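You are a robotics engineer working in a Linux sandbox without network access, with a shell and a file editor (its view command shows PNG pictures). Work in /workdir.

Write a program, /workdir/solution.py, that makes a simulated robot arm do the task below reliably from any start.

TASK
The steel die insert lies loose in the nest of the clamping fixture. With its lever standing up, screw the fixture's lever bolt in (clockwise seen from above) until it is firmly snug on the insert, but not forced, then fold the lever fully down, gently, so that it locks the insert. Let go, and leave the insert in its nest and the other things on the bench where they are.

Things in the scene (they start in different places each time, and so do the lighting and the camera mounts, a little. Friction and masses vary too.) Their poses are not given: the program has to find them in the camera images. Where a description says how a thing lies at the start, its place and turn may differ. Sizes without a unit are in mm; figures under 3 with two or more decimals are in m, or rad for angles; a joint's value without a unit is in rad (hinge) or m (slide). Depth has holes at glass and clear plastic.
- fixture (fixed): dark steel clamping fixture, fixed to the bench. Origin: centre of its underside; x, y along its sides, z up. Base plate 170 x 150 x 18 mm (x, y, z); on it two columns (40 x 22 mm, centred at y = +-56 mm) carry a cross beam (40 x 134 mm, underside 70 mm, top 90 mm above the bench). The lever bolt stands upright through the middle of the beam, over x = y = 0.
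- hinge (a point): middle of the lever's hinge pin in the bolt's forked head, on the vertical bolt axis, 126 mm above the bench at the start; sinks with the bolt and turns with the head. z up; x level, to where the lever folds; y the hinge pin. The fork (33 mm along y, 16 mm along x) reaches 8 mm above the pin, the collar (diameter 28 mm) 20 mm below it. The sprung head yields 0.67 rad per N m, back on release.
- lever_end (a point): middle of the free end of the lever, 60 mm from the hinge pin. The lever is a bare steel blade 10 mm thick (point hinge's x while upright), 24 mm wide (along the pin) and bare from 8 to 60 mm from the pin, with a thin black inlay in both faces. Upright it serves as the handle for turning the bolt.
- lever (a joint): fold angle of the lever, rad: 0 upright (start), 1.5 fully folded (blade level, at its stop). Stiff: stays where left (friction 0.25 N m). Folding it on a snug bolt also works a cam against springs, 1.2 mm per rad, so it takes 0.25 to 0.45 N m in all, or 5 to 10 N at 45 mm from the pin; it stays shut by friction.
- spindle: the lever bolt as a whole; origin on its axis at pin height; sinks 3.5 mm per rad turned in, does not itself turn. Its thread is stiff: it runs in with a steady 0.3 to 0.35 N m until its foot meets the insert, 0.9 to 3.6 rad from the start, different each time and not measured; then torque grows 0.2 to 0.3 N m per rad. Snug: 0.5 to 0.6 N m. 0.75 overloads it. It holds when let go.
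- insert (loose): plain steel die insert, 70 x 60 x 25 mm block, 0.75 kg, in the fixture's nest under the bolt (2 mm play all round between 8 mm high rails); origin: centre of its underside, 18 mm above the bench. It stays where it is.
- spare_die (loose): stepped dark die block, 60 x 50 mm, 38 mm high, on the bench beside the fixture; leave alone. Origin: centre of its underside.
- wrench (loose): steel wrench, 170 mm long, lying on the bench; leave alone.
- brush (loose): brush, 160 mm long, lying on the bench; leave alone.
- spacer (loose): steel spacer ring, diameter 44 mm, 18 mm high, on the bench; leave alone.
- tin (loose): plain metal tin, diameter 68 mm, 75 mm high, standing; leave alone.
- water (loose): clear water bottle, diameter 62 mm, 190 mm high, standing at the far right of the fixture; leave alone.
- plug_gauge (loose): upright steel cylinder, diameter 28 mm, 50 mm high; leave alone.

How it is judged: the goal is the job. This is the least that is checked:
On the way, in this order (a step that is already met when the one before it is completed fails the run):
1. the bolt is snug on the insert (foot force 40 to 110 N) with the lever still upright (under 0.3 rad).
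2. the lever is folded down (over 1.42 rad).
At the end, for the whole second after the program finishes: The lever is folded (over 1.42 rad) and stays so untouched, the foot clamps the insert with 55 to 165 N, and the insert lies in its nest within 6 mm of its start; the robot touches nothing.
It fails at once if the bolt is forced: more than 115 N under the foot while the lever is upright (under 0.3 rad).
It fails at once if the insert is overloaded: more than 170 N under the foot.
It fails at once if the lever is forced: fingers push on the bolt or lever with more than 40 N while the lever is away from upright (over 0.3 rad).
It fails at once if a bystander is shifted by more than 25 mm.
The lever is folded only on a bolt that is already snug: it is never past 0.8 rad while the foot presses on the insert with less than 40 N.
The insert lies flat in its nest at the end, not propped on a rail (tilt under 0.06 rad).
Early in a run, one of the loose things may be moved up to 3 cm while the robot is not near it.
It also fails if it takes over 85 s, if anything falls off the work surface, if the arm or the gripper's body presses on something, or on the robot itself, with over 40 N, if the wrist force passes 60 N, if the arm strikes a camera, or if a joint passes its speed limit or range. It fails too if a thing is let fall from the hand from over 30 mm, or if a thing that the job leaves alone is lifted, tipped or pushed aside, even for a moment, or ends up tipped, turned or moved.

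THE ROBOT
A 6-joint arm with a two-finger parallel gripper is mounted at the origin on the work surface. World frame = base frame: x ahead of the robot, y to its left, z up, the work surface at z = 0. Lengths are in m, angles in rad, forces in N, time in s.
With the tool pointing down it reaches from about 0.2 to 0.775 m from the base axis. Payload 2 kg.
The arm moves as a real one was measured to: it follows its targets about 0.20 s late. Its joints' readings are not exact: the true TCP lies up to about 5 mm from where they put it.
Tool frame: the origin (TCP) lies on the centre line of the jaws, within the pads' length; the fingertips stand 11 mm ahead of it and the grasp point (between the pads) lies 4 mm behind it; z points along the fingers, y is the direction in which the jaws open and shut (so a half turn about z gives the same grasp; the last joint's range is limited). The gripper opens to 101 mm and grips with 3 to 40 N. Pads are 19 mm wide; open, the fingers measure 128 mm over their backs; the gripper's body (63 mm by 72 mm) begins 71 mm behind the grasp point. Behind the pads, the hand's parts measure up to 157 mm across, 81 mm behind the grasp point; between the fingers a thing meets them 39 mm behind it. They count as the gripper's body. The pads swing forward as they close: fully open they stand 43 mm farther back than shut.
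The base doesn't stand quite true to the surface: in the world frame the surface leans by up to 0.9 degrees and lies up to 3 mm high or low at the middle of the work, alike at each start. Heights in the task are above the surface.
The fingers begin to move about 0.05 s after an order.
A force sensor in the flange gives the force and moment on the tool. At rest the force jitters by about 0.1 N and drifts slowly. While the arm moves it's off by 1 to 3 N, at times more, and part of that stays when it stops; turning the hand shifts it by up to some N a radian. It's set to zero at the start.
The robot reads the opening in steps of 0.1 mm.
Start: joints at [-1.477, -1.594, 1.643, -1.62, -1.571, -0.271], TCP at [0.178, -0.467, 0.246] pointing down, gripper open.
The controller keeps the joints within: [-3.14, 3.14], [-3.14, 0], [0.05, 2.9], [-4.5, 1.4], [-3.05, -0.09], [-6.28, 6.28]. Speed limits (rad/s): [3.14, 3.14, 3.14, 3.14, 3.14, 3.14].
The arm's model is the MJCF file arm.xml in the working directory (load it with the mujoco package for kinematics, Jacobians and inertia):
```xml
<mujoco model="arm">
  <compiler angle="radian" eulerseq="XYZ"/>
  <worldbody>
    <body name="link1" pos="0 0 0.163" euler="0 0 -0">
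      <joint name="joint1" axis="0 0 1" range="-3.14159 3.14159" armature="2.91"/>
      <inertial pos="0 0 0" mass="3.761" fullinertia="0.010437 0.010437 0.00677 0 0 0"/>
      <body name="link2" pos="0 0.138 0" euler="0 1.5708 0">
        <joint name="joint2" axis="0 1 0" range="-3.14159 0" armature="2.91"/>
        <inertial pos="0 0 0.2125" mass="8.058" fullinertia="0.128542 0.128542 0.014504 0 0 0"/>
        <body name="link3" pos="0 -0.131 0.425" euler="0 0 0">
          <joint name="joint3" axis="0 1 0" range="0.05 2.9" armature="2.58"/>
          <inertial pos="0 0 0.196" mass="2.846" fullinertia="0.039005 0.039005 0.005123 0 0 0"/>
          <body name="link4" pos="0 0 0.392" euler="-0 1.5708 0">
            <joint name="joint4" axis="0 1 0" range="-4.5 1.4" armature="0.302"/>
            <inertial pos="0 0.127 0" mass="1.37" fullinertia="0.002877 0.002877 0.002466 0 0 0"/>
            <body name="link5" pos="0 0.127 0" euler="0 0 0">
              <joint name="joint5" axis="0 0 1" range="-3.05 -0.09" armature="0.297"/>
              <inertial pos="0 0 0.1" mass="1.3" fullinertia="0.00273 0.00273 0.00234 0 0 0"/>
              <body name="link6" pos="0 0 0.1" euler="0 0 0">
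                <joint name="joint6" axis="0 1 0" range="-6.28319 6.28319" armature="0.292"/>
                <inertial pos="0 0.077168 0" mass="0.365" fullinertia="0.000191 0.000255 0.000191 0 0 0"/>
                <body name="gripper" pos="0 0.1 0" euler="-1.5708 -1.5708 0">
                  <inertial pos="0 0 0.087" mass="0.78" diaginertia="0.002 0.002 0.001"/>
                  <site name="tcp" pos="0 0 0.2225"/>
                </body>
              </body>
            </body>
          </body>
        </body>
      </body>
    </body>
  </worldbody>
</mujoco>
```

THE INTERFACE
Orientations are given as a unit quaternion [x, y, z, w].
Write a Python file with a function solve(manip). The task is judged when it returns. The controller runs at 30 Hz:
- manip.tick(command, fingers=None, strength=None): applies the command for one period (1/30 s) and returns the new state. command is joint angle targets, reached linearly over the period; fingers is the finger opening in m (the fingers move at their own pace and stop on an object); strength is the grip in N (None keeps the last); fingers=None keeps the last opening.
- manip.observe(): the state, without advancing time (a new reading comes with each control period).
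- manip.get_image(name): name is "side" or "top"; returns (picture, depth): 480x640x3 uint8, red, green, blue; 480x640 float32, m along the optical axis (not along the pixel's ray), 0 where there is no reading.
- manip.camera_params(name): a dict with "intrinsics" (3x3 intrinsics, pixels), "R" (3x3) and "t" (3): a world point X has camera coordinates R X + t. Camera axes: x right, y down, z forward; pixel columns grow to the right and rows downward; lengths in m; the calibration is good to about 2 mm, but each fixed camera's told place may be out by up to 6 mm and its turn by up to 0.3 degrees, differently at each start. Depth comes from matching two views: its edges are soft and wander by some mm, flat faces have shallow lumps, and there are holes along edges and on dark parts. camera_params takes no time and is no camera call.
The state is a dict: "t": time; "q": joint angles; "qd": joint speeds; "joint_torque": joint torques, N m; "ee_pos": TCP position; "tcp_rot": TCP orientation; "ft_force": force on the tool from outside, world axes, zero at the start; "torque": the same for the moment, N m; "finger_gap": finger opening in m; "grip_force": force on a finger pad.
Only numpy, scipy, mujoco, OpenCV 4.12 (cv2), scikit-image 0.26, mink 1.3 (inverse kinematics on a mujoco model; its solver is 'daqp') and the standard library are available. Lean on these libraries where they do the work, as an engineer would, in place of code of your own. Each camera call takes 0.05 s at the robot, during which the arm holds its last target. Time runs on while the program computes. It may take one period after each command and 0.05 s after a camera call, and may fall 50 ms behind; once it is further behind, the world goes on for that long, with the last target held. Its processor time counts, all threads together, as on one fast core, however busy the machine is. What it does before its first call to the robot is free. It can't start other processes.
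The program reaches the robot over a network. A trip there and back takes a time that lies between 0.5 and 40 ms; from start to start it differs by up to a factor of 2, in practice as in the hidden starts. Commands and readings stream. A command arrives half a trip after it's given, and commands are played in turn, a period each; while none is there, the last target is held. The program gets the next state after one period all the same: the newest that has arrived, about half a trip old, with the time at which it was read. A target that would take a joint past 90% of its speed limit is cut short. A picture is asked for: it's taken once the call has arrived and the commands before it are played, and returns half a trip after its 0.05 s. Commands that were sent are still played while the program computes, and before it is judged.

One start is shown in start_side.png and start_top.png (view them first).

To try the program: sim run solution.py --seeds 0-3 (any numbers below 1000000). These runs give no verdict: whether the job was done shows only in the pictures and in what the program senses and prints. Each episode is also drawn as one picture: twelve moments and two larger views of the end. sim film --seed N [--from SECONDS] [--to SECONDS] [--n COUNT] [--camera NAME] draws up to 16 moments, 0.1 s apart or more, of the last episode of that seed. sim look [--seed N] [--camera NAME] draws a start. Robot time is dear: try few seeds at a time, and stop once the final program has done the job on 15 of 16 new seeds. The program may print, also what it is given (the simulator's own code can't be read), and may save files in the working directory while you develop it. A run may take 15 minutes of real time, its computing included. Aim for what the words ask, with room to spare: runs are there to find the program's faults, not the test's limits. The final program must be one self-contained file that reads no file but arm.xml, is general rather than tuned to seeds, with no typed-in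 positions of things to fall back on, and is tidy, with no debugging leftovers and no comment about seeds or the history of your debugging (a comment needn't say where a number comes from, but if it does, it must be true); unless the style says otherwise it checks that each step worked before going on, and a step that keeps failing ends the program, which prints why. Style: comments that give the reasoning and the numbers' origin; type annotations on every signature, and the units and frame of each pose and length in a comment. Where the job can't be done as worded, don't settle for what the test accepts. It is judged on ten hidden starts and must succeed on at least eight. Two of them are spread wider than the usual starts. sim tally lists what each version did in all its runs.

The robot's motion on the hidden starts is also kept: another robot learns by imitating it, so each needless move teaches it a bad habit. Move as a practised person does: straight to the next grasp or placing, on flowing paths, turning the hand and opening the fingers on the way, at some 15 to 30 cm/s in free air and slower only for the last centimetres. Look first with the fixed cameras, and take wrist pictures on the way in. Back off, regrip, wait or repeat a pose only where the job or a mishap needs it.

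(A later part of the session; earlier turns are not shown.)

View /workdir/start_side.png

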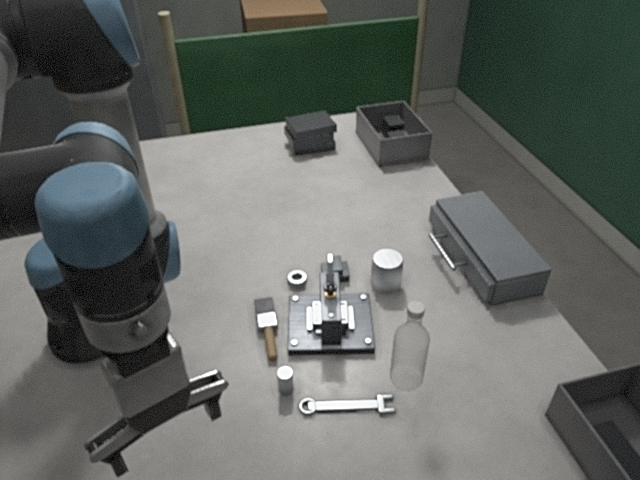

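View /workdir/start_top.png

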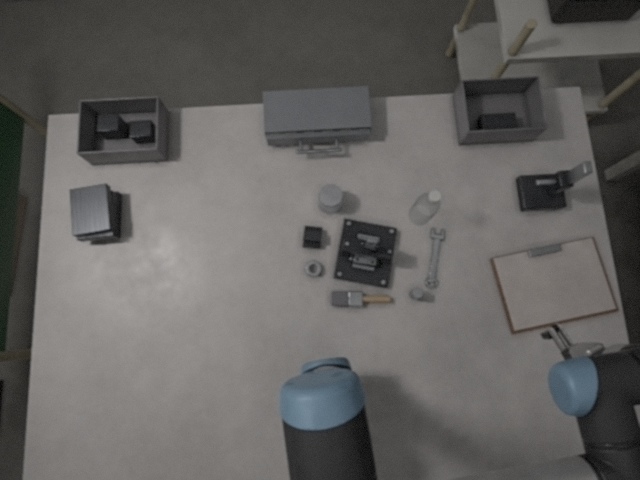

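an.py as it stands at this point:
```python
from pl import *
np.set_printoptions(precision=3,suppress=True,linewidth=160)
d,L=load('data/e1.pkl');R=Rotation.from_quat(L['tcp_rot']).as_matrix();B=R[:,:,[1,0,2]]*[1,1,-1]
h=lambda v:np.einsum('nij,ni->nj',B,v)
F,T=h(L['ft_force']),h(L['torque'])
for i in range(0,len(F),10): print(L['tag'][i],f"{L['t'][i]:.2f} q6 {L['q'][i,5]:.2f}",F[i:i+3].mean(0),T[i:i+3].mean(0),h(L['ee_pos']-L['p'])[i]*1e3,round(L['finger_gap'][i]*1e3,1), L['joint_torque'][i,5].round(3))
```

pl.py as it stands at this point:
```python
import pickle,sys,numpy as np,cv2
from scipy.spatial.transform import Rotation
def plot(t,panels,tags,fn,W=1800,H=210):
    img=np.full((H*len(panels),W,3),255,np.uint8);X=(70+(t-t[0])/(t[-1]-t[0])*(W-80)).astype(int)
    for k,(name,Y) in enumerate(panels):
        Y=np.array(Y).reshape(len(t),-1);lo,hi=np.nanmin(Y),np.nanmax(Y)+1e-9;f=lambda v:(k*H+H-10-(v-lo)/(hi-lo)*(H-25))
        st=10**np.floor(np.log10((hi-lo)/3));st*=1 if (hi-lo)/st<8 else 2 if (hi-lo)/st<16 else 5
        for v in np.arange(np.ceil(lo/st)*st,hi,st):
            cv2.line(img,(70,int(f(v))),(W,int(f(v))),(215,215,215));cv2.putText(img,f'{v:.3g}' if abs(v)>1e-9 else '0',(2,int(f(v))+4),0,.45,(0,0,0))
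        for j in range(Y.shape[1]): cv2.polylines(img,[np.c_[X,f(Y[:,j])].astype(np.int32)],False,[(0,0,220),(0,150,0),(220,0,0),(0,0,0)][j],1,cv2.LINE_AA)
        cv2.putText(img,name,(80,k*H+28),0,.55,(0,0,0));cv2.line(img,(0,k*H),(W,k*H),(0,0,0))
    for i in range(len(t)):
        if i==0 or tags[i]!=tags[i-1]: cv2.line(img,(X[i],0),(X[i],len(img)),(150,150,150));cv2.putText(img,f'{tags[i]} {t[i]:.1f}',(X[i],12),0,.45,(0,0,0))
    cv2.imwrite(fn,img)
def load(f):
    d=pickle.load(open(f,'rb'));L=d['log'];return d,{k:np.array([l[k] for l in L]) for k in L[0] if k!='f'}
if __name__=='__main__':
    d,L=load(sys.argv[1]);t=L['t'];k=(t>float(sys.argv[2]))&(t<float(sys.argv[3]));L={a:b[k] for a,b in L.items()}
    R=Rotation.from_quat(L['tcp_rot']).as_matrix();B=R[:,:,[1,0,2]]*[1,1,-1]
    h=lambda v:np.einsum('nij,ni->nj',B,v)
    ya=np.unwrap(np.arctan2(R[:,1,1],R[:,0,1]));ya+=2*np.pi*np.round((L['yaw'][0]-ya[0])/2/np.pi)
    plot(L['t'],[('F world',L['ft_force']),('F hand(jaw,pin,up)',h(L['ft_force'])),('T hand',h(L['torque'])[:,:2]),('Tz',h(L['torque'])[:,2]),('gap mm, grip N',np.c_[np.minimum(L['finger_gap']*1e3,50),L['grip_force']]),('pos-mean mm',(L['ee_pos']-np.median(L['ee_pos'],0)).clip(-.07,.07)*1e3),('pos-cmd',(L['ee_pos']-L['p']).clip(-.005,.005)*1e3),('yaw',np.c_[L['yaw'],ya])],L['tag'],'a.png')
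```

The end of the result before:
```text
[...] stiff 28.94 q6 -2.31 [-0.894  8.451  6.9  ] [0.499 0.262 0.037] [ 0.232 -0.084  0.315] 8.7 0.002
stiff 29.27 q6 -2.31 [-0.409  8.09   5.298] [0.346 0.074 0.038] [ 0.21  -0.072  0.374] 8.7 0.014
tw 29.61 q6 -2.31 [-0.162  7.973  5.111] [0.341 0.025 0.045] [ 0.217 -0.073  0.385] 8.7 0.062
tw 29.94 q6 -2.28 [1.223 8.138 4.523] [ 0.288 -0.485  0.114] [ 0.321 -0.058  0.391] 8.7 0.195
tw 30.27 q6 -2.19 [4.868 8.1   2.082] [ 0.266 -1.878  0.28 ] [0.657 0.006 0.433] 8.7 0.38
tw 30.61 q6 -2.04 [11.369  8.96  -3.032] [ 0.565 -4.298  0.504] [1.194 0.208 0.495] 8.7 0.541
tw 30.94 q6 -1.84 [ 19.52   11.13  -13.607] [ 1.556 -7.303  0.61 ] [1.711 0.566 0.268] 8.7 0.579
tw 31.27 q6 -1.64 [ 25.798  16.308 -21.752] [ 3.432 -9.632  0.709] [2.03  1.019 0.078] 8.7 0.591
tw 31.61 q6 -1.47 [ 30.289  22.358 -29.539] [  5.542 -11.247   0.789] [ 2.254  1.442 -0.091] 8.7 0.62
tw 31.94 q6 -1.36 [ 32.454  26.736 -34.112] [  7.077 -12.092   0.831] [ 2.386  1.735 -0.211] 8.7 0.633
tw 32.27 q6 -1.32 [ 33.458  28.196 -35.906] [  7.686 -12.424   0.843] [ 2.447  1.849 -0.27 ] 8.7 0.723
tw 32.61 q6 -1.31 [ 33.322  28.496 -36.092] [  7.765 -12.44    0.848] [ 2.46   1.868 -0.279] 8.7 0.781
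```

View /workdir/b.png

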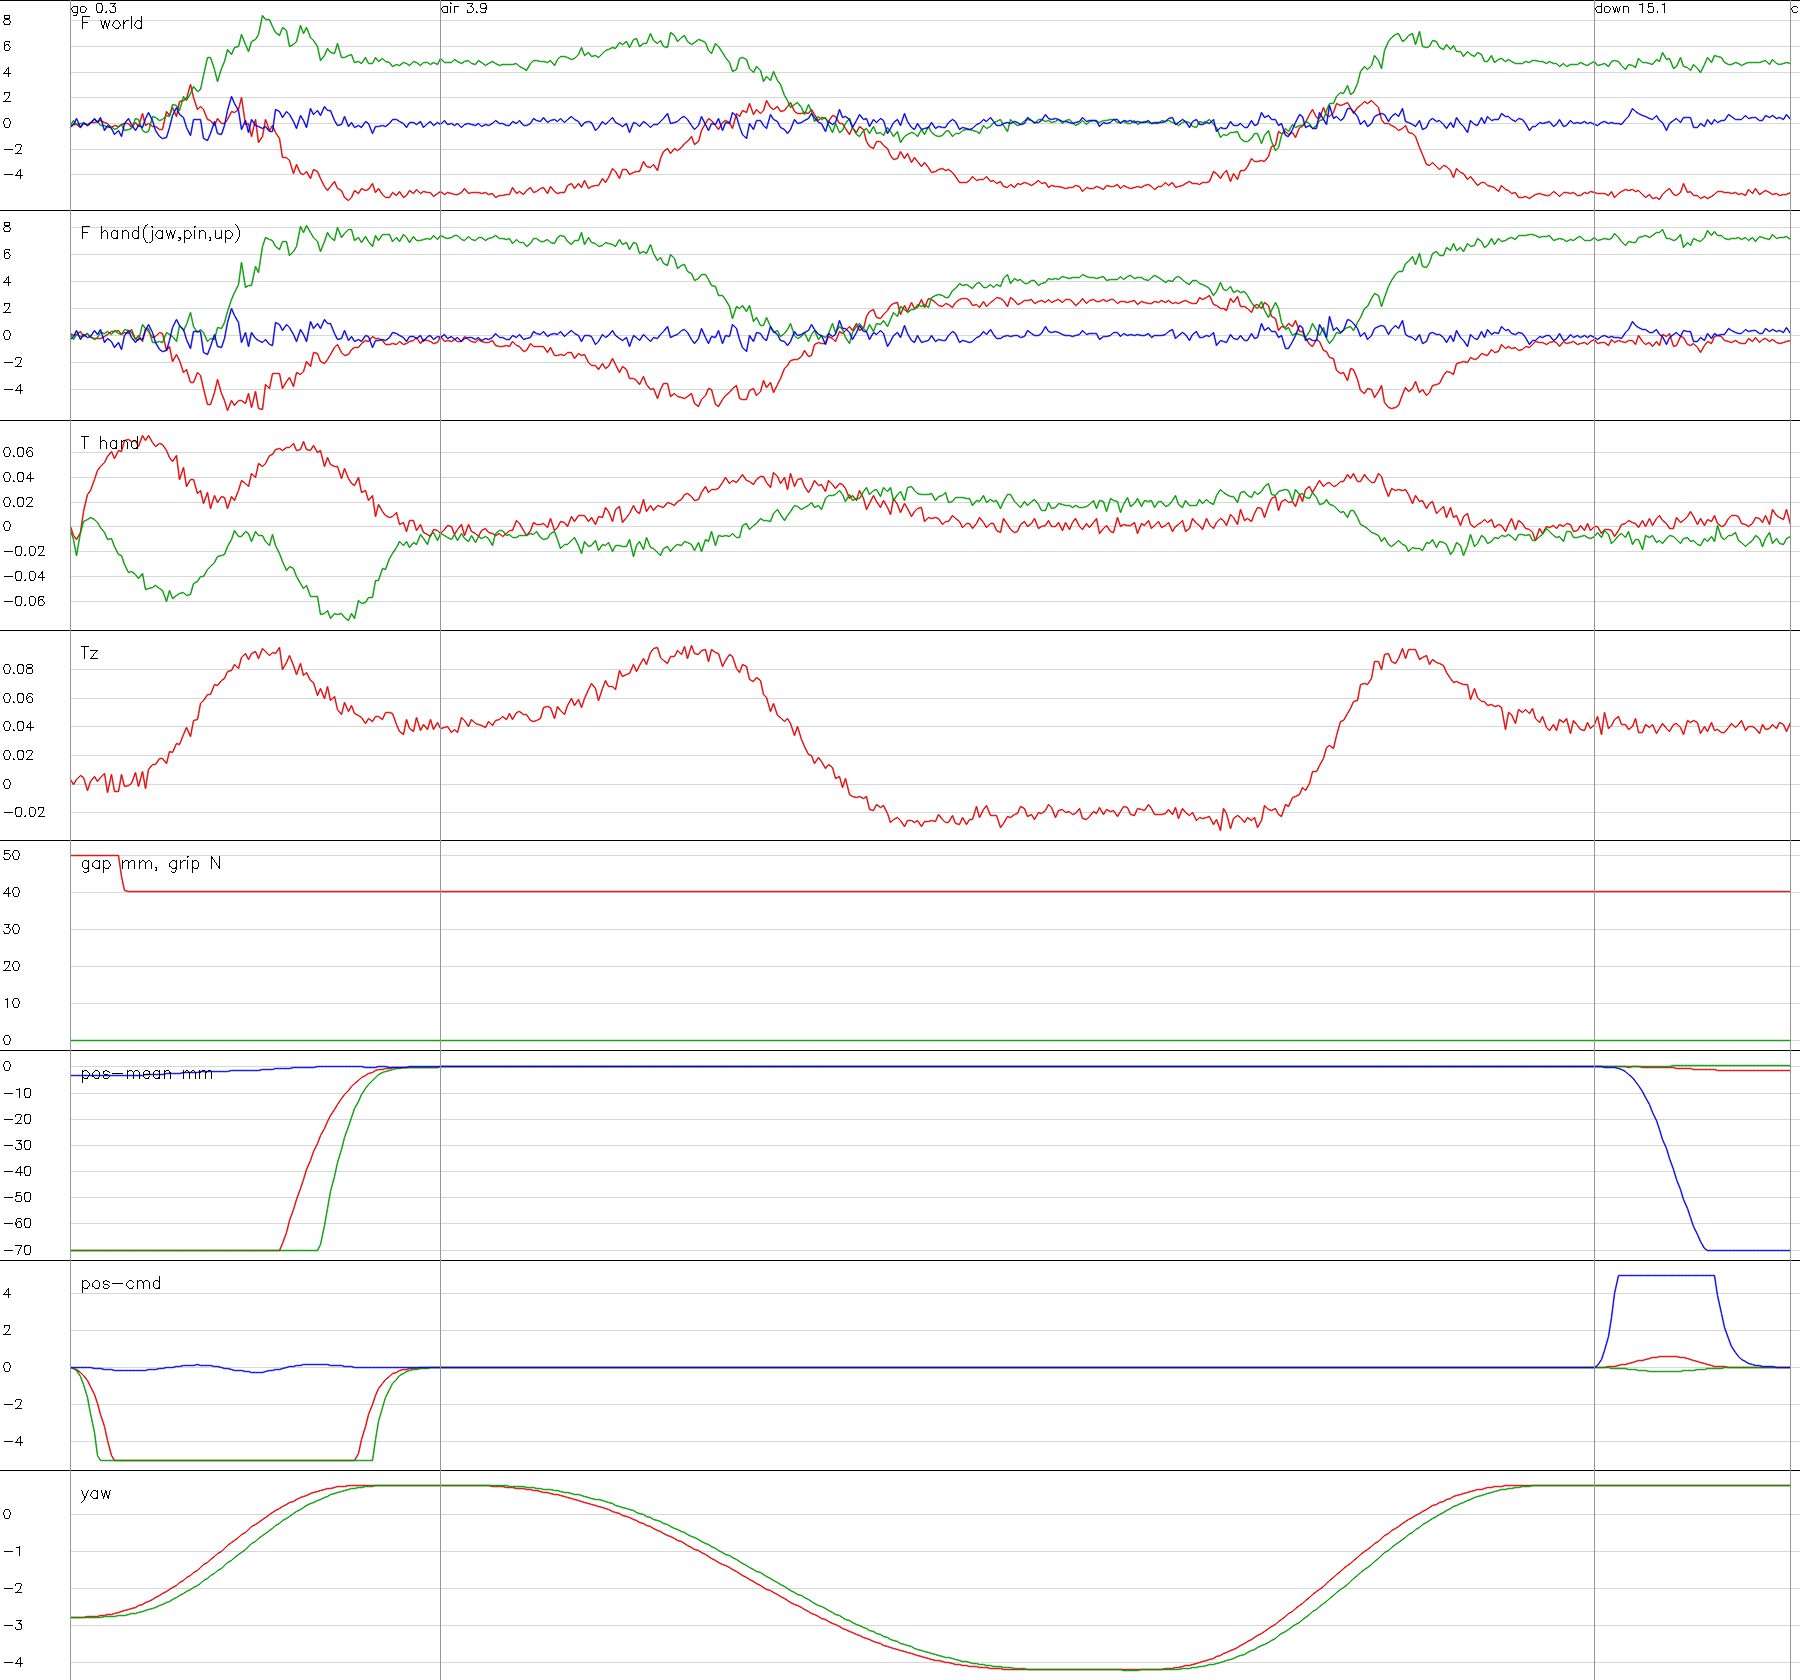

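```bash
cd /workdir; cat > an.py <<'E'
from pl import *
from scipy.signal import savgol_filter as sg
import mujoco
np.set_printoptions(precision=4,suppress=True,linewidth=160)
d,L=load('data/e1.pkl');R=Rotation.from_quat(L['tcp_rot']).as_matrix();B=R[:,:,[1,0,2]]*[1,1,-1]
h=lambda v:np.einsum('nij,ni->nj',B,v)
F,T=h(L['ft_force']),h(L['torque']);q=L['q'][:,5];qd=L['qd'][:,5];qdd=sg(qd,7,2,deriv=1)*30;tau=L['joint_torque'][:,5]
def fit(n,A,y,k):
    A=np.array(A).T;c=np.linalg.lstsq(A[k],y[k],rcond=None)[0];print(n,c,'rms',np.std(A[k]@c-y[k],axis=0))
air=L['tag']=='air';go=L['tag']=='go';one=q*0+1
fit('tau',[qdd,qd,np.tanh(qd/.02),one],tau,air)
fit('Tz q6',[np.cos(q),np.sin(q),one],T[:,2],air);fit('Tz q6 go+air',[np.cos(q),np.sin(q),one],T[:,2],air|go)
fit('Tz F',[F[:,0],F[:,1],one],T[:,2],air)
fit('F',[np.cos(q),np.sin(q),one],F,air);fit('F go',[np.cos(q),np.sin(q),one],F,go)
k=np.isin(L['tag'],['grip','stiff','close']);fit('tau vs Tz',[T[:,2],qdd,one],tau,k)
k=L['tag']=='tw';c=np.linalg.lstsq(np.c_[np.cos(q),np.sin(q),one][air],T[air,2],rcond=None)[0]
Tc=T[:,2]-np.c_[np.cos(q),np.sin(q),one]@c
print(np.c_[Tc,tau,qdd,qd][k][::5]);print('noise',tau[(L['t']>19)&(L['t']<20)].std(),qd[(L['t']>19)&(L['t']<20)].std())
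k=(L['t']>23)&(L['t']<24.3);print(np.c_[L['t'],h(L['p']-L['p'][k][0])[:,0]*1e3,h(L['ee_pos']-L['ee_pos'][k][0])[:,0]*1e3,F[:,0],-T[:,1]/.33][k])
k=(L['t']>18.3)&(L['t']<18.8);print(np.c_[L['t'],L['finger_gap']*1e3,F[:,0],-T[:,1]/.33,T[:,2],L['grip_force']][k])
m=mujoco.MjModel.from_xml_path('arm.xml');D=mujoco.MjData(m);D.qpos=L['q'][0];mujoco.mj_forward(m,D);print(D.qfrc_bias,L['joint_torque'][0])
E
python an.py; sim film --seed 1 --from 19 --to 32 --n 4
```

```text
tau [ 0.2174  0.0224 -0.0016 -0.    ] rms 0.00827822266383977
Tz q6 [ 0.0364 -0.0466  0.0334] rms 0.003564940987093399
Tz q6 go+air [ 0.0205 -0.0458  0.0253] rms 0.019032087556411444
Tz F [-0.0157  0.0046  0.0008] rms 0.006167595666283201
F [[-2.9117 -2.1146  0.1072]
 [ 2.0757 -2.8759  0.0565]
 [-1.022   3.5758  0.0353]] rms [0.3279 0.3271 0.3622]
F go [[-2.0566 -4.9485  0.0216]
 [ 9.1908  0.1902 -0.4723]
 [ 5.007   4.5422 -0.3639]] rms [0.5741 0.926  0.6038]
tau vs Tz [ 1.1202  0.2198 -0.0439] rms 0.010059027400709028
[[-0.0043  0.0095 -0.0115  0.0008]
 [-0.0126  0.0339  0.0955  0.003 ]
 [ 0.0029  0.0771  0.2797  0.0318]
 [ 0.024   0.1275  0.4734  0.0979]
 [ 0.0685  0.2002  0.5856  0.1887]
 [ 0.1374  0.2956  0.6009  0.2871]
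 [ 0.2282  0.3708  0.5853  0.3908]
 [ 0.3431  0.4877  0.4747  0.4785]
 [ 0.4487  0.5478  0.3526  0.5519]
 [ 0.5005  0.5656  0.1964  0.594 ]
 [ 0.5394  0.5936  0.014   0.6112]
 [ 0.5906  0.5778 -0.1708  0.6007]
 [ 0.6306  0.5866 -0.3266  0.5579]
 [ 0.672   0.6072 -0.4758  0.4875]
 [ 0.7078  0.6195 -0.5778  0.3988]
 [ 0.7317  0.6511 -0.603   0.3011]
 [ 0.7446  0.6422 -0.5939  0.2   ]
 [ 0.755   0.7031 -0.4849  0.1088]
 [ 0.757   0.7263 -0.309   0.04  ]
 [ 0.761   0.7611 -0.0996  0.0095]
 [ 0.7594  0.7882 -0.0111  0.0013]]
noise 0.008730897442950247 0.0013228485209991878
[[23.0083  0.      0.     -0.4399 -0.3072]
 [23.0417  0.1744  0.     -0.5456 -0.3108]
 [23.075   0.4645 -0.0004 -0.3155 -0.3585]
 [23.1083  0.7546  0.0154 -0.5836 -0.5057]
 [23.1417  0.929   0.0577 -0.9673 -0.8645]
 [23.175   0.9645  0.1028 -1.6093 -1.5142]
 [23.2083  0.9645  0.1717 -2.2335 -2.241 ]
 [23.2417  0.9645  0.2445 -3.2212 -3.0479]
 [23.275   0.9645  0.302  -3.9959 -3.7277]
 [23.3083  0.9645  0.3567 -4.5967 -4.2565]
 [23.3417  0.9645  0.3924 -5.0995 -4.7201]
 [23.375   0.9645  0.423  -5.3089 -5.0481]
 [23.4083  0.9645  0.4454 -5.5317 -5.2685]
 [23.4417  0.9645  0.461  -5.6941 -5.4504]
 [23.475   0.9645  0.476  -5.7757 -5.5792]
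 [23.5083  0.9645  0.481  -5.7474 -5.6896]
 [23.5417  0.9645  0.4915 -5.8951 -5.7572]
 [23.575   0.9645  0.4959 -5.806  -5.8073]
 [23.6083  0.9645  0.4966 -5.9429 -5.8427]
 [23.6417  0.9645  0.5027 -6.0942 -5.8819]
 [23.675   0.9645  0.5002 -6.2184 -5.8849]
 [23.7083  0.8935  0.501  -5.8847 -5.9094]
 [23.7417  0.5447  0.5034 -6.0825 -5.9188]
 [23.775  -0.0355  0.501  -5.8699 -5.8818]
 [23.8083 -0.6157  0.4687 -5.6922 -5.6193]
 [23.8417 -0.9645  0.4002 -5.0977 -4.8433]
 [23.875  -1.0355  0.306  -3.6173 -3.6238]
 [23.9083 -1.0355  0.1663 -2.2955 -2.1184]
 [23.9417 -1.0355  0.0247 -0.3837 -0.5516]
 [23.975  -1.0355 -0.0984  0.7301  0.8039]
 [24.0083 -1.0355 -0.2003  1.7273  1.8816]
 [24.0417 -1.0355 -0.2846  2.68    2.7389]
 [24.075  -1.0355 -0.3401  3.0689  3.3618]
 [24.1083 -1.0355 -0.3862  3.7106  3.8511]
 [24.1417 -1.0355 -0.4226  4.1944  4.1879]
 [24.175  -1.0355 -0.4432  4.2049  4.4641]
 [24.2083 -1.0355 -0.4588  4.3208  4.6372]
 [24.2417 -1.0355 -0.4711  4.3537  4.7641]
 [24.275  -1.0355 -0.4848  4.643   4.8779]]
[[18.3083 17.324  -0.4876  0.0417  0.0386  0.    ]
 [18.3417 16.614  -0.1407  0.0308  0.0362  0.    ]
 [18.375  16.046  -0.4067  0.0288  0.0431  0.    ]
 [18.4083 15.478  -0.489   0.0342  0.0419  0.    ]
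 [18.4417 14.91   -0.2874  0.0212  0.0438  0.    ]
 [18.475  14.2    -0.5739 -0.1017  0.0367  0.0712]
 [18.5083 13.774  -2.4674 -1.9036  0.0417  0.9328]
 [18.5417 13.206  -3.8206 -3.5356  0.0254  1.7475]
 [18.575  12.78   -5.0397 -4.8635  0.0172  2.4078]
 [18.6083 12.638  -4.7963 -4.6493  0.0104  2.3114]
 [18.6417 12.638  -4.7787 -4.5987  0.0203  2.291 ]
 [18.675  12.638  -4.9638 -4.6048  0.0119  2.2974]
 [18.7083 12.638  -5.0696 -4.6137  0.0143  2.3017]
 [18.7417 12.638  -4.7893 -4.6012  0.0148  2.301 ]
 [18.775  12.638  -5.0135 -4.5927  0.0097  2.301 ]]
[  0.     -21.4872 -22.5167  -2.3985  -0.       0.    ] [  0.1523 -21.0105 -22.5156  -2.4026   0.0266  -0.0004]
picture: /workdir/pics/part_0_1.png
```

```bash
cd /workdir; cat > solution.py <<'E'
"""Screw a fixture's lever bolt snug onto a die insert, then fold its lever down.

The fixed cameras place the fixture to a few mm; the rest is done by feel. The hand
takes the upright blade from above, turns it in one sweep until the torque says snug,
opens a little and pushes the blade over with one fingertip until it meets its stop.

Units are m, rad, N, N m and s. Frames:
  world    the robot's base frame.
  fixture  origin at the centre of the fixture's underside, z along the bolt, x along
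           the plate's long side, pointing away from the robot. All motion is planned
           in it. A yaw is the direction of the jaws' opening axis, about its z.
"""
from __future__ import annotations

from dataclasses import dataclass
from typing import Any

import cv2
import mink
import mujoco
import numpy as np
from scipy import ndimage
from scipy.spatial.transform import Rotation

Array = np.ndarray
Camera = dict[str, Array]

DT = 1 / 30                 # s, control period
UP = np.array([0.0, 0.0, 1.0])

# The bolt and its lever, from the task's description.
PIN_HEIGHT = 0.126          # m, fixture z of the hinge pin at the start
BLADE_THICKNESS = 0.010     # m
PITCH = 0.0035              # m sunk per rad turned in
HEAD_YIELD = 0.67           # rad per N m, the sprung head
FOLDED = 1.5                # rad, the lever's stop
SNUG_RANGE = (0.50, 0.60)   # N m
SNUG = 0.555                # N m, the aim: the middle of that range
OVERLOAD_GUARD = 0.68       # N m, short of the 0.75 that overloads the bolt
# N m per rad of the hand: the thread's 0.25 per rad in series with the sprung head.
SEATING_RATE = 1 / (1 / 0.25 + HEAD_YIELD)
MAX_TURN = 6.2              # rad: 3.6 free, 1.5 seating and 0.4 of yield, plus a margin

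# The six bright screw heads (m, fixture frame), read off rectified camera pictures.
SCREWS = np.array([[x, y, 0.020] for x in (-0.072, 0.072) for y in (-0.062, 0.062)]
                  + [[0.0, y, 0.092] for y in (-0.056, 0.056)])

# The hand.
TIP_AHEAD = 0.011           # m, fingertips ahead of the TCP when shut
MOMENT_ARM = 0.33           # m, measured: tilting moment per N sideways on the pads
# N/m across, across and along the fingers: force per travel of the encoders' TCP,
# measured by nudging the gripped blade.
STIFFNESS = np.array([12e3, 12e3, 30e3])
GRIP_RADIUS = 0.030         # m, pin to fingertips while turning: the pads lie on the blade
PUSH_RADIUS = 0.044         # m, pin to fingertip while folding: 16 mm of blade to spare
APPROACH_GAP = 0.044        # m, 17 mm of room on either side of the blade
PUSH_GAP = 0.034            # m, the idle finger clears the blade's end by 10 mm
LIGHT_GRIP = 3.0            # N, too weak to fold the lever while one finger leads
FIRM_GRIP = 40.0            # N, 19 mm pads need about this to carry the snug torque


class StepFailed(Exception):
    """A step did not work; the message says why."""


# ---------------------------------------------------------------- seeing

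@dataclass
class Frame:
    """The fixture frame: origin (m) and axes (as a rotation), both in the world."""
    origin: Array
    axes: Rotation


def point_cloud(depth: Array, camera: Camera) -> Array:
    """The valid depth pixels as N x 3 points (m, world)."""
    v, u = np.nonzero(depth)
    rays = np.c_[u, v, np.ones(len(u))] @ np.linalg.inv(camera["intrinsics"]).T
    return (rays * depth[v, u, None] - camera["t"]) @ camera["R"]


def fit_bench(points: Array) -> Array:
    """The bench as (a, b, c) of z = a x + b y + c (m, world), within the arm's reach."""
    x, y, z = points.T
    near = points[(np.abs(z) < 0.03) & (x > 0.2) & (x < 0.8) & (np.abs(y) < 0.4)][::7]
    design = np.c_[near[:, :2], np.ones(len(near))]
    inliers = np.ones(len(near), bool)
    for tolerance in (0.012, 0.007, 0.005, 0.005):      # m, sheds the flat things on it
        plane = np.linalg.lstsq(design[inliers], near[inliers, 2], rcond=None)[0]
        inliers = np.abs(design @ plane - near[:, 2]) < tolerance
    return plane


def match_shape(points: Array, bench: Array) -> tuple[Array, float]:
    """Slide the fixture's relief over a height map of the reachable bench.

    Returns (x, y, yaw) (m, rad, world), good to some 6 mm and 0.1 rad since depth edges
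    are soft, and the correlation. The shape repeats every half turn.
    """
    cell, half = 0.004, 26                              # m; template radius in cells
    corner, shape = np.array([0.10, -0.56]), (200, 280)  # m, world; cells
    cap = 0.12                                          # m, the thin lever reads poorly above
    height = points[:, 2] - points[:, :2] @ bench[:2] - bench[2]
    index = np.floor((points[:, :2] - corner) / cell).astype(int)
    keep = (index >= 0).all(1) & (index < shape).all(1) & (height > -0.03) & (height < 0.22)
    relief = np.full(shape, -np.inf, np.float32)
    np.maximum.at(relief, tuple(index[keep].T), height[keep])
    nearest = ndimage.distance_transform_edt(np.isinf(relief), return_distances=False,
                                             return_indices=True)
    relief = np.minimum(relief[tuple(nearest)], cap)

    gx, gy = np.mgrid[-half:half + 1, -half:half + 1] * cell
    best, best_score = np.zeros(3), -1.0
    for yaw in np.radians(np.arange(-90, 90, 5)):
        x = np.abs(gx * np.cos(yaw) + gy * np.sin(yaw))
        y = np.abs(gy * np.cos(yaw) - gx * np.sin(yaw))
        bolt, beam = np.hypot(x, y) < 0.014, (x < 0.020) & (y < 0.067)
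        insert, plate = (x < 0.035) & (y < 0.030), (x < 0.085) & (y < 0.075)
        template = np.select([bolt, beam, insert, plate], [cap, 0.090, 0.043, 0.018])
        scores = cv2.matchTemplate(relief, template.astype(np.float32), cv2.TM_CCOEFF_NORMED)
        _, score, _, (j, i) = cv2.minMaxLoc(scores)
        if score > best_score:
            best = np.r_[corner + (np.array([i, j]) + half + 0.5) * cell, yaw]
            best_score = score
    return best, best_score


def match_screws(picture: Array, camera: Camera, bench: Array,
                 guess: Array) -> tuple[Array, int]:
    """Refine (x, y, yaw) (m, rad, world) on the screw heads; also count those seen."""
    # A top-hat of log brightness picks out small bright spots whatever the lighting.
    grey = np.log(cv2.GaussianBlur(picture.astype(np.float32).mean(2), (0, 0), 1.0) + 10)
    disc = cv2.getStructuringElement(cv2.MORPH_ELLIPSE, (11, 11))
    spots = cv2.GaussianBlur(cv2.morphologyEx(grey, cv2.MORPH_TOPHAT, disc), (0, 0), 1.0)
    normal = np.r_[-bench[:2], 1.0]
    for span in ((0.018, 0.018, 0.2), (0.002, 0.002, 0.025)):   # coarse, then fine
        steps = np.meshgrid(*[np.linspace(-s, s, 19) for s in span])
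        poses = guess + np.stack(steps, -1).reshape(-1, 3)
        cos, sin = np.cos(poses[:, 2:]), np.sin(poses[:, 2:])
        x = poses[:, :1] + SCREWS[:, 0] * cos - SCREWS[:, 1] * sin
        y = poses[:, 1:2] + SCREWS[:, 0] * sin + SCREWS[:, 1] * cos
        heads = np.stack([x, y, bench[0] * x + bench[1] * y + bench[2]], -1)
        heads += SCREWS[:, 2:] * normal
        u, v, w = np.moveaxis((heads @ camera["R"].T + camera["t"])
                              @ camera["intrinsics"].T, -1, 0)
        contrast = ndimage.map_coordinates(spots, [v / w, u / w], order=1)
        best = np.sqrt(contrast).sum(1).argmax()        # the root tames a single glint
        guess = poses[best]
    return guess, int((contrast[best] > 0.12).sum())    # bare plate reads under 0.1


def locate_fixture(manip: Any) -> Frame:
    """Find the fixture. The two cameras' errors are independent, so they are averaged."""
    names = ("top", "side")
    for _ in range(3):
        cameras = [manip.camera_params(name) for name in names]
        pictures, depths = zip(*[manip.get_image(name) for name in names])
        clouds = [point_cloud(*view) for view in zip(depths, cameras)]
        benches = [fit_bench(cloud) for cloud in clouds]
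        guess, score = match_shape(clouds[0], benches[0])
        fits = [match_screws(*view, guess) for view in zip(pictures, cameras, benches)]
        poses = [pose for pose, seen in fits if seen >= 4]
        if score > 0.75 and poses:                      # a true match scores about 0.9
            break
    else:
        raise StepFailed(f"fixture not found (best shape match {score:.2f})")
    x, y, yaw = np.mean(poses, axis=0)
    a, b, c = np.mean(benches, axis=0)
    # The bench is within 3 mm of z = 0, about as sure as the cameras: meet half way.
    origin = np.array([x, y, (a * x + b * y + c) / 2])
    yaw -= np.pi * np.round((yaw - np.arctan2(y, x)) / np.pi)
    lean = Rotation.from_rotvec([b, -a, 0.0])
    return Frame(origin, lean * Rotation.from_rotvec(yaw * UP))


# ---------------------------------------------------------------- moving and feeling

def ease(t: float, duration: float, ramp: float) -> float:
    """Progress (0 to 1) at time t of a steady move with smooth ramps at both ends."""
    def run_up(s: float) -> float:
        s = max(s, 0.0)
        return s - ramp / 2 if s > ramp else (s - ramp / np.pi * np.sin(np.pi * s / ramp)) / 2

    cruise = duration - ramp
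    return (run_up(t) - run_up(t - cruise)) / cruise


def ticks(duration: float) -> Array:
    """The times (s) at which the control periods covering a duration end."""
    return np.arange(1, np.ceil(duration / DT) + 1) * DT


def heading(yaw: float) -> Array:
    """The level unit vector of a yaw (fixture frame)."""
    return np.array([np.cos(yaw), np.sin(yaw), 0.0])


def pointing_down(yaw: float) -> Rotation:
    """The tool's orientation (fixture frame) with the jaws opening along a yaw."""
    return Rotation.from_matrix(np.c_[heading(yaw + np.pi / 2), heading(yaw), -UP])


class Hand:
    """Commands and readings of the downward-pointing hand, in the fixture frame."""

    def __init__(self, manip: Any, model: mujoco.MjModel, frame: Frame) -> None:
        self.manip, self.frame = manip, frame
        self.state = manip.observe()
        self.joints = mink.Configuration(model, self.state["q"])
        self.task = mink.FrameTask("tcp", "site", position_cost=1.0, orientation_cost=1.0)
        self.force_zero = np.zeros(3)       # N, fixture frame
        self.torque_zero = np.zeros(3)      # N m, weights of (cos yaw, sin yaw, 1)
        self.target = self.position         # m, the TCP as last commanded
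        self.target_yaw = 0.0               # rad
        self.target_yaw = self.yaw

    def command(self, position: Array, yaw: float, fingers: float | None = None,
                strength: float | None = None, lean: Rotation = Rotation.identity()) -> None:
        """One period towards a TCP position (m) and yaw, tipped by an optional lean."""
        self.target, self.target_yaw = position.copy(), yaw
        turn = self.frame.axes * lean * pointing_down(yaw)
        self.task.set_target(mink.SE3.from_rotation_and_translation(
            mink.SO3.from_matrix(turn.as_matrix()),
            self.frame.origin + self.frame.axes.apply(position)))
        for _ in range(2):                  # the steps are small: two iterations converge
            step = mink.solve_ik(self.joints, [self.task], 1.0, "daqp", damping=1e-6)
            self.joints.integrate_inplace(step, 1.0)
        self.state = self.manip.tick(self.joints.q.copy(), fingers, strength)

    def glide(self, goal: Array, duration: float, fingers: float | None = None) -> None:
        """A smooth straight move of the TCP to a goal (m)."""
        start = self.target
        for t in ticks(duration):
            self.command(start + (goal - start) * ease(t, duration, duration / 2),
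                         self.target_yaw, fingers)

    def _local(self, vector: Array) -> Array:
        return self.frame.axes.apply(np.array(vector), inverse=True)

    @property
    def position(self) -> Array:
        """The TCP (m) by the encoders."""
        return self._local(self.state["ee_pos"] - self.frame.origin)

    @property
    def orientation(self) -> Rotation:
        return self.frame.axes.inv() * Rotation.from_quat(self.state["tcp_rot"])

    @property
    def yaw(self) -> float:
        """The measured yaw, unwrapped to lie by the commanded one."""
        x, y, _ = self.orientation.as_matrix()[:, 1]
        return self.target_yaw + (np.arctan2(y, x) - self.target_yaw + np.pi) % (2 * np.pi) - np.pi

    @property
    def gap(self) -> float:
        """The finger opening (m)."""
        return self.state["finger_gap"]

    @property
    def force(self) -> Array:
        """The force (N) on the pads.

        Its level part comes from the tilting moment, whose zero shifts by only about
        0.1 N's worth as the hand turns, where the force reading's shifts by several N.
        """
        level = np.cross(UP, self._local(self.state["torque"])) / MOMENT_ARM
        return level + self._local(self.state["ft_force"])[2] * UP - self.force_zero

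    @property
    def torque(self) -> float:
        """The clockwise torque (N m) that the hand applies about its own axis."""
        zero = self.torque_zero @ [np.cos(self.yaw), np.sin(self.yaw), 1.0]
        return self._local(self.state["torque"])[2] - zero

    @property
    def relaxed(self) -> Array:
        """Where the TCP (m) would have to be for the gripped blade to load it no more."""
        return self.position + self.force / STIFFNESS


class AxisTracker:
    """Kalman filter on the circle that the TCP must follow around the bolt.

    The pads sit some mm off the blade's middle, so TCP = centre + offset turned by the
    yaw. State: centre (m, fixture x, y) and offset (m, along the jaws and the pin).
    """

    def __init__(self, position: Array, yaw: float) -> None:
        self.state = np.r_[position[:2], 0.0, 0.0]
        # Closing centred the jaws to 0.5 mm; along the pin only the cameras' 4 mm holds.
        spread = np.r_[-self._design(yaw)[:, 2:], np.eye(2)] * [0.0005, 0.004]
        self.covariance = spread @ spread.T

    @staticmethod
    def _design(yaw: float) -> Array:
        cos, sin = np.cos(yaw), np.sin(yaw)
        return np.array([[1.0, 0.0, cos, -sin], [0.0, 1.0, sin, cos]])

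    def update(self, relaxed: Array, yaw: float) -> None:
        """Take in the load-free TCP position (m) felt at a yaw."""
        design = self._design(yaw)
        self.covariance += np.eye(4) * 0.00004 ** 2     # m per period: the pads creep
        noise = np.eye(2) * 0.0002 ** 2                 # m
        gain = self.covariance @ design.T @ np.linalg.inv(
            design @ self.covariance @ design.T + noise)
        self.state += gain @ (relaxed[:2] - design @ self.state)
        self.covariance -= gain @ design @ self.covariance

    def tcp(self, yaw: float) -> Array:
        """The TCP's x, y (m) on the circle at a yaw."""
        return self._design(yaw) @ self.state


# ---------------------------------------------------------------- the job

def reach_blade(hand: Hand) -> None:
    """Fly to the blade and sink astride it, zeroing the wrist sensor on the way."""
    start, start_yaw = hand.target, hand.target_yaw
    # Yaw 0 is reached anticlockwise, which leaves the last joint the whole clockwise sweep.
    start_yaw = start_yaw % (2 * np.pi) - 2 * np.pi
    lean = (hand.orientation * pointing_down(start_yaw).inv()).as_rotvec()
    grasp_z = PIN_HEIGHT + GRIP_RADIUS + TIP_AHEAD      # m
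    # The start is high enough to clear the 190 mm bottle, so the hand keeps its height
    # and begins to sink only as it brakes over the fixture.
    ramp, sink = 0.7, 1.1                               # s
    travel = np.hypot(*start[:2]) / 0.30 + ramp         # s, cruising at 0.3 m/s
    sink_from = travel - 0.5                            # s
    yaws, torques, forces = [], [], []
    for t in ticks(sink_from + sink + 0.2):             # the arm arrives 0.2 s late
        left = 1 - ease(t, travel, ramp)
        z = start[2] + (grasp_z - start[2]) * ease(t - sink_from, sink, sink / 2)
        hand.command(np.r_[start[:2] * left, z], start_yaw * left, APPROACH_GAP,
                     LIGHT_GRIP, Rotation.from_rotvec(lean * left))
        yaws.append(hand.yaw)
        torques.append(hand.torque)
        forces.append(hand.force)
        if t > sink_from and np.linalg.norm(forces[-1]) > 12.0:
            raise StepFailed("the fingers met something on the way down to the blade")
    # In free air the torque reading's zero is a sinusoid of the yaw, some 0.06 N m high.
    design = np.c_[np.cos(yaws), np.sin(yaws), np.ones(len(yaws))]
    hand.torque_zero = np.linalg.lstsq(design, torques, rcond=None)[0]
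    hand.force_zero = np.mean(forces[-5:], axis=0)


def grip_blade(hand: Hand) -> None:
    """Close softly, let the finger that touches first draw the hand over, then grip."""
    jaws = heading(hand.target_yaw)
    opening = APPROACH_GAP
    for _ in ticks(4.0):
        opening = max(opening - 0.045 * DT, 0.0)
        target, push = hand.target, hand.force @ jaws
        slack = hand.gap - BLADE_THICKNESS
        if abs(push) > 1.5:
            # One pad rests on the blade, so its middle is half the slack away.
            middle = hand.position + jaws * np.sign(push) * max(slack, 0.0) / 2
            middle += jaws * push / STIFFNESS[0]
            target = target + jaws * 0.3 * ((middle - target) @ jaws)
        hand.command(target, hand.target_yaw, opening, LIGHT_GRIP)
        if slack < 0.0008 and abs(push) < 2.5:
            break
    for t in ticks(0.3):
        hand.command(hand.target, hand.target_yaw, 0.0,
                     LIGHT_GRIP + (FIRM_GRIP - LIGHT_GRIP) * min(t / 0.2, 1.0))
    if not 0.006 < hand.gap < 0.012:                    # m, the pads give about 1 mm
        raise StepFailed(f"the fingers closed to {hand.gap * 1e3:.1f} mm, not on the blade")


class Screwing:
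    """Turns the gripped blade while the hand yields to the bolt's axis and thread."""

    def __init__(self, hand: Hand) -> None:
        self.hand = hand
        self.axis = AxisTracker(hand.relaxed, hand.yaw)
        self.torque = hand.torque                       # N m, smoothed
        self.top = hand.relaxed[2] - PITCH * hand.yaw   # m, TCP height of the helix at yaw 0

    def step(self, yaw: float, torque_ahead: float) -> None:
        """One period towards a yaw, at which the torque should be torque_ahead."""
        hand = self.hand
        height = self.top + PITCH * (yaw + HEAD_YIELD * torque_ahead)
        hand.command(np.r_[self.axis.tcp(yaw), height], yaw)
        self.axis.update(hand.relaxed, hand.yaw)
        self.torque += 0.4 * (hand.torque - self.torque)
        sunk = PITCH * (hand.yaw + HEAD_YIELD * hand.torque)
        self.top += 0.25 * (hand.relaxed[2] - sunk - self.top)
        if np.linalg.norm(hand.force) > 30.0:
            raise StepFailed("the bolt binds against the hand")

    def tighten(self) -> None:
        """Turn clockwise in one sweep, slowing as the torque nears snug."""
        hand = self.hand
        start_yaw, speed = hand.target_yaw, 0.0         # rad; rad/s
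        while True:
            # The arm lags, so judge by the torque it will have once it has caught up.
            coming = self.torque + SEATING_RATE * (hand.yaw - hand.target_yaw)
            if coming >= SNUG:
                break
            if start_yaw - hand.target_yaw > MAX_TURN:
                raise StepFailed("the bolt never came snug")
            if hand.gap > BLADE_THICKNESS + 0.004:
                raise StepFailed("the blade twisted out of the grip")
            speed = min(speed + 1.5 * DT, 1.2, 0.15 + 9.0 * (SNUG - coming))
            self.step(hand.target_yaw - speed * DT, self.torque)
        for _ in ticks(0.25):
            self.step(hand.target_yaw, self.torque)
        print(f"snug at {self.torque:.3f} N m after {start_yaw - hand.yaw:.2f} rad")
        if not SNUG_RANGE[0] < self.torque < OVERLOAD_GUARD:
            raise StepFailed(f"the torque settled at {self.torque:.2f} N m")

    def unwind(self) -> tuple[Array, float]:
        """Let the sprung head back, so that it does not snap round on release.

        Returns the hinge pin's middle (m) and the yaw of the blade's faces.
        """
        hand = self.hand
        yaw, torque, duration = hand.target_yaw, self.torque, 0.6
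        for t in ticks(duration + 0.15):
            eased = ease(t, duration, duration / 2)
            self.step(yaw + HEAD_YIELD * torque * eased, torque * (1 - eased))
        pin = np.r_[self.axis.state[:2], hand.relaxed[2] - TIP_AHEAD - GRIP_RADIUS]
        return pin, hand.yaw + HEAD_YIELD * hand.torque


def pushing_tcp(pin: Array, towards: Array, angle: float) -> Array:
    """The TCP (m) that puts the rear fingertip's inner edge on the blade's back."""
    along = towards * np.sin(angle) + UP * np.cos(angle)
    back = UP * np.sin(angle) - towards * np.cos(angle)
    edge = pin + PUSH_RADIUS * along + BLADE_THICKNESS / 2 * back
    # At this opening the pads have swung back by about 4 mm.
    return edge + towards * PUSH_GAP / 2 + UP * (TIP_AHEAD - 0.004)


def push_lever(hand: Hand, pin: Array, yaw: float, towards: Array) -> float:
    """Push the blade along its arc until it resists; returns the angle it got to."""
    start, start_yaw = hand.target, hand.target_yaw
    goal, duration = pushing_tcp(pin, towards, 0.0), 0.7
    for t in ticks(duration):
        eased = ease(t, duration, duration / 2)
        hand.command(start + (goal - start) * eased, start_yaw + (yaw - start_yaw) * eased,
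                     PUSH_GAP)
    angle, speed = 0.0, 0.0                             # rad; rad/s
    while angle < FOLDED + 0.35:
        speed = min(speed + 1.0 * DT, 0.8, max(0.12, 2.5 * (FOLDED - 0.12 - angle)))
        angle += speed * DT
        hand.command(pushing_tcp(pin, towards, angle), yaw)
        offset = hand.position - pushing_tcp(pin, towards, 0.0) + PUSH_RADIUS * UP
        reached = np.arctan2(offset @ towards, offset[2])
        resistance = hand.force @ (UP * np.sin(reached) - towards * np.cos(reached))
        if resistance > 16.0:
            return reached
    raise StepFailed("the lever's stop was not felt")


def fold_lever(hand: Hand, pin: Array, yaw: float) -> None:
    """Fold the lever to its stop. Its faces look alike, so the way is told by feel."""
    for towards in (heading(yaw), -heading(yaw)):
        reached = push_lever(hand, pin, yaw, towards)
        print(f"lever stopped at {reached:.2f} rad")
        if reached > 0.3:
            break
    if reached < FOLDED - 0.25:
        raise StepFailed(f"the lever stuck at {reached:.2f} rad")


def withdraw(hand: Hand) -> None:
    """Take the load off at once, then lift clear."""
    hand.target = hand.position
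    hand.glide(hand.target + 0.07 * UP, 0.8)


def solve(manip: Any) -> None:
    model = mujoco.MjModel.from_xml_path("arm.xml")
    try:
        hand = Hand(manip, model, locate_fixture(manip))
        reach_blade(hand)
        grip_blade(hand)
        screwing = Screwing(hand)
        screwing.tighten()
        fold_lever(hand, *screwing.unwind())
        withdraw(hand)
    except StepFailed as failure:
        print(f"stopped: {failure}")
E
cat > mkdev.py <<'E'
import sys
src=open('solution.py').read()
src+='''
import pickle,time,sys
_solve=solve;_D={'log':[],'fits':[],'img':{}}
_cmd=Hand.command
def _command(self,position,yaw,*a,**k):
    _cmd(self,position,yaw,*a,**k)
    f=sys._getframe(1);n=f.f_code.co_name
    sc=f.f_locals.get('self') if n=='step' else None
    if n in('step','glide'): n=f.f_back.f_code.co_name
    _D['frame']=(self.frame.origin,self.frame.axes.as_matrix());_D['tz']=self.torque_zero
    _D['log'].append(dict(self.state,tag=n,p=position.copy(),cyaw=yaw,pos=self.position,yaw=self.yaw,F=self.force,T=self.torque,ax=sc.axis.state.copy() if sc else np.zeros(4)))
Hand.command=_command
_ms=match_screws
def match_screws(*a):
    r=_ms(*a);_D['fits'].append((r,a[2],a[3]));return r
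_pl=push_lever
def push_lever(hand,pin,yaw,towards,*a):
    _D['pin']=(pin,yaw,towards);return _pl(hand,pin,yaw,towards,*a)
'''+(open(sys.argv[1]).read() if len(sys.argv)>1 else '')+'''
class _M:
    def __init__(s,m): s.m=m
    def __getattr__(s,k): return getattr(s.m,k)
    def get_image(s,n):
        r=s.m.get_image(n);_D['img'][n]=(r,s.m.camera_params(n));return r
def solve(manip):
    try: _solve(_M(manip))
    finally:
        for _ in range(8): manip.tick(_D['q'] if 'q' in _D else _LAST[0].joints.q.copy())
        _D['end']={n:(manip.get_image(n),manip.camera_params(n)) for n in('side','top')}
        fn=f'data/r{time.time_ns()//10**6%10**9}.pkl';pickle.dump(_D,open(fn,'wb'));print(fn)
_LAST=[];_hi=Hand.__init__
def _init(s,*a): _hi(s,*a);_LAST[:]=[s]
Hand.__init__=_init
'''
open('dev.py','w').write(src)
E
cat > pl2.py <<'E'
from pl import *
d,L=load(sys.argv[1]);t=L['t'];k=(t>float(sys.argv[2]))&(t<float(sys.argv[3]));L={a:b[k] for a,b in L.items()}
c,s=np.cos(L['yaw']),np.sin(L['yaw']);F=L['F'];Fh=np.c_[F[:,0]*c+F[:,1]*s,-F[:,0]*s+F[:,1]*c,F[:,2]]
qdd=np.gradient(L['qd'][:,5])*30
plot(L['t'],[('F hand(jaw,pin,up)',Fh),('T, tau6',np.c_[L['T'],L['joint_torque'][:,5]-.217*qdd]),('gap mm, grip N',np.c_[np.minimum(L['finger_gap']*1e3,50),L['grip_force']]),('pos mm',(L['pos']-[0,0,.15]).clip(-.07,.07)*1e3),('axis c, e',L['ax']*1e3),('yaw',np.c_[L['cyaw'],L['yaw']])],L['tag'],'a.png',H=260)
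E
python mkdev.py; sim run dev.py --seeds 1; python pl2.py $(ls -t data/r*|head -1) 0 99
```

View /workdir/a.png

```text
seed 1: ran (18.71 s, 0.11 s of it while the program computed)
  peaks (forces smoothed over 0.04 s; joint_speed as a share of its limit): {'wrist_N': 17.71, 'joint_speed': 0.38}
  printed:
    snug at 0.560 N m after 4.75 rad
    lever stopped at 1.37 rad
    data/r222882433.pkl
seed 1 drawn, picture: /workdir/pics/film_10_1.png
1 run
```

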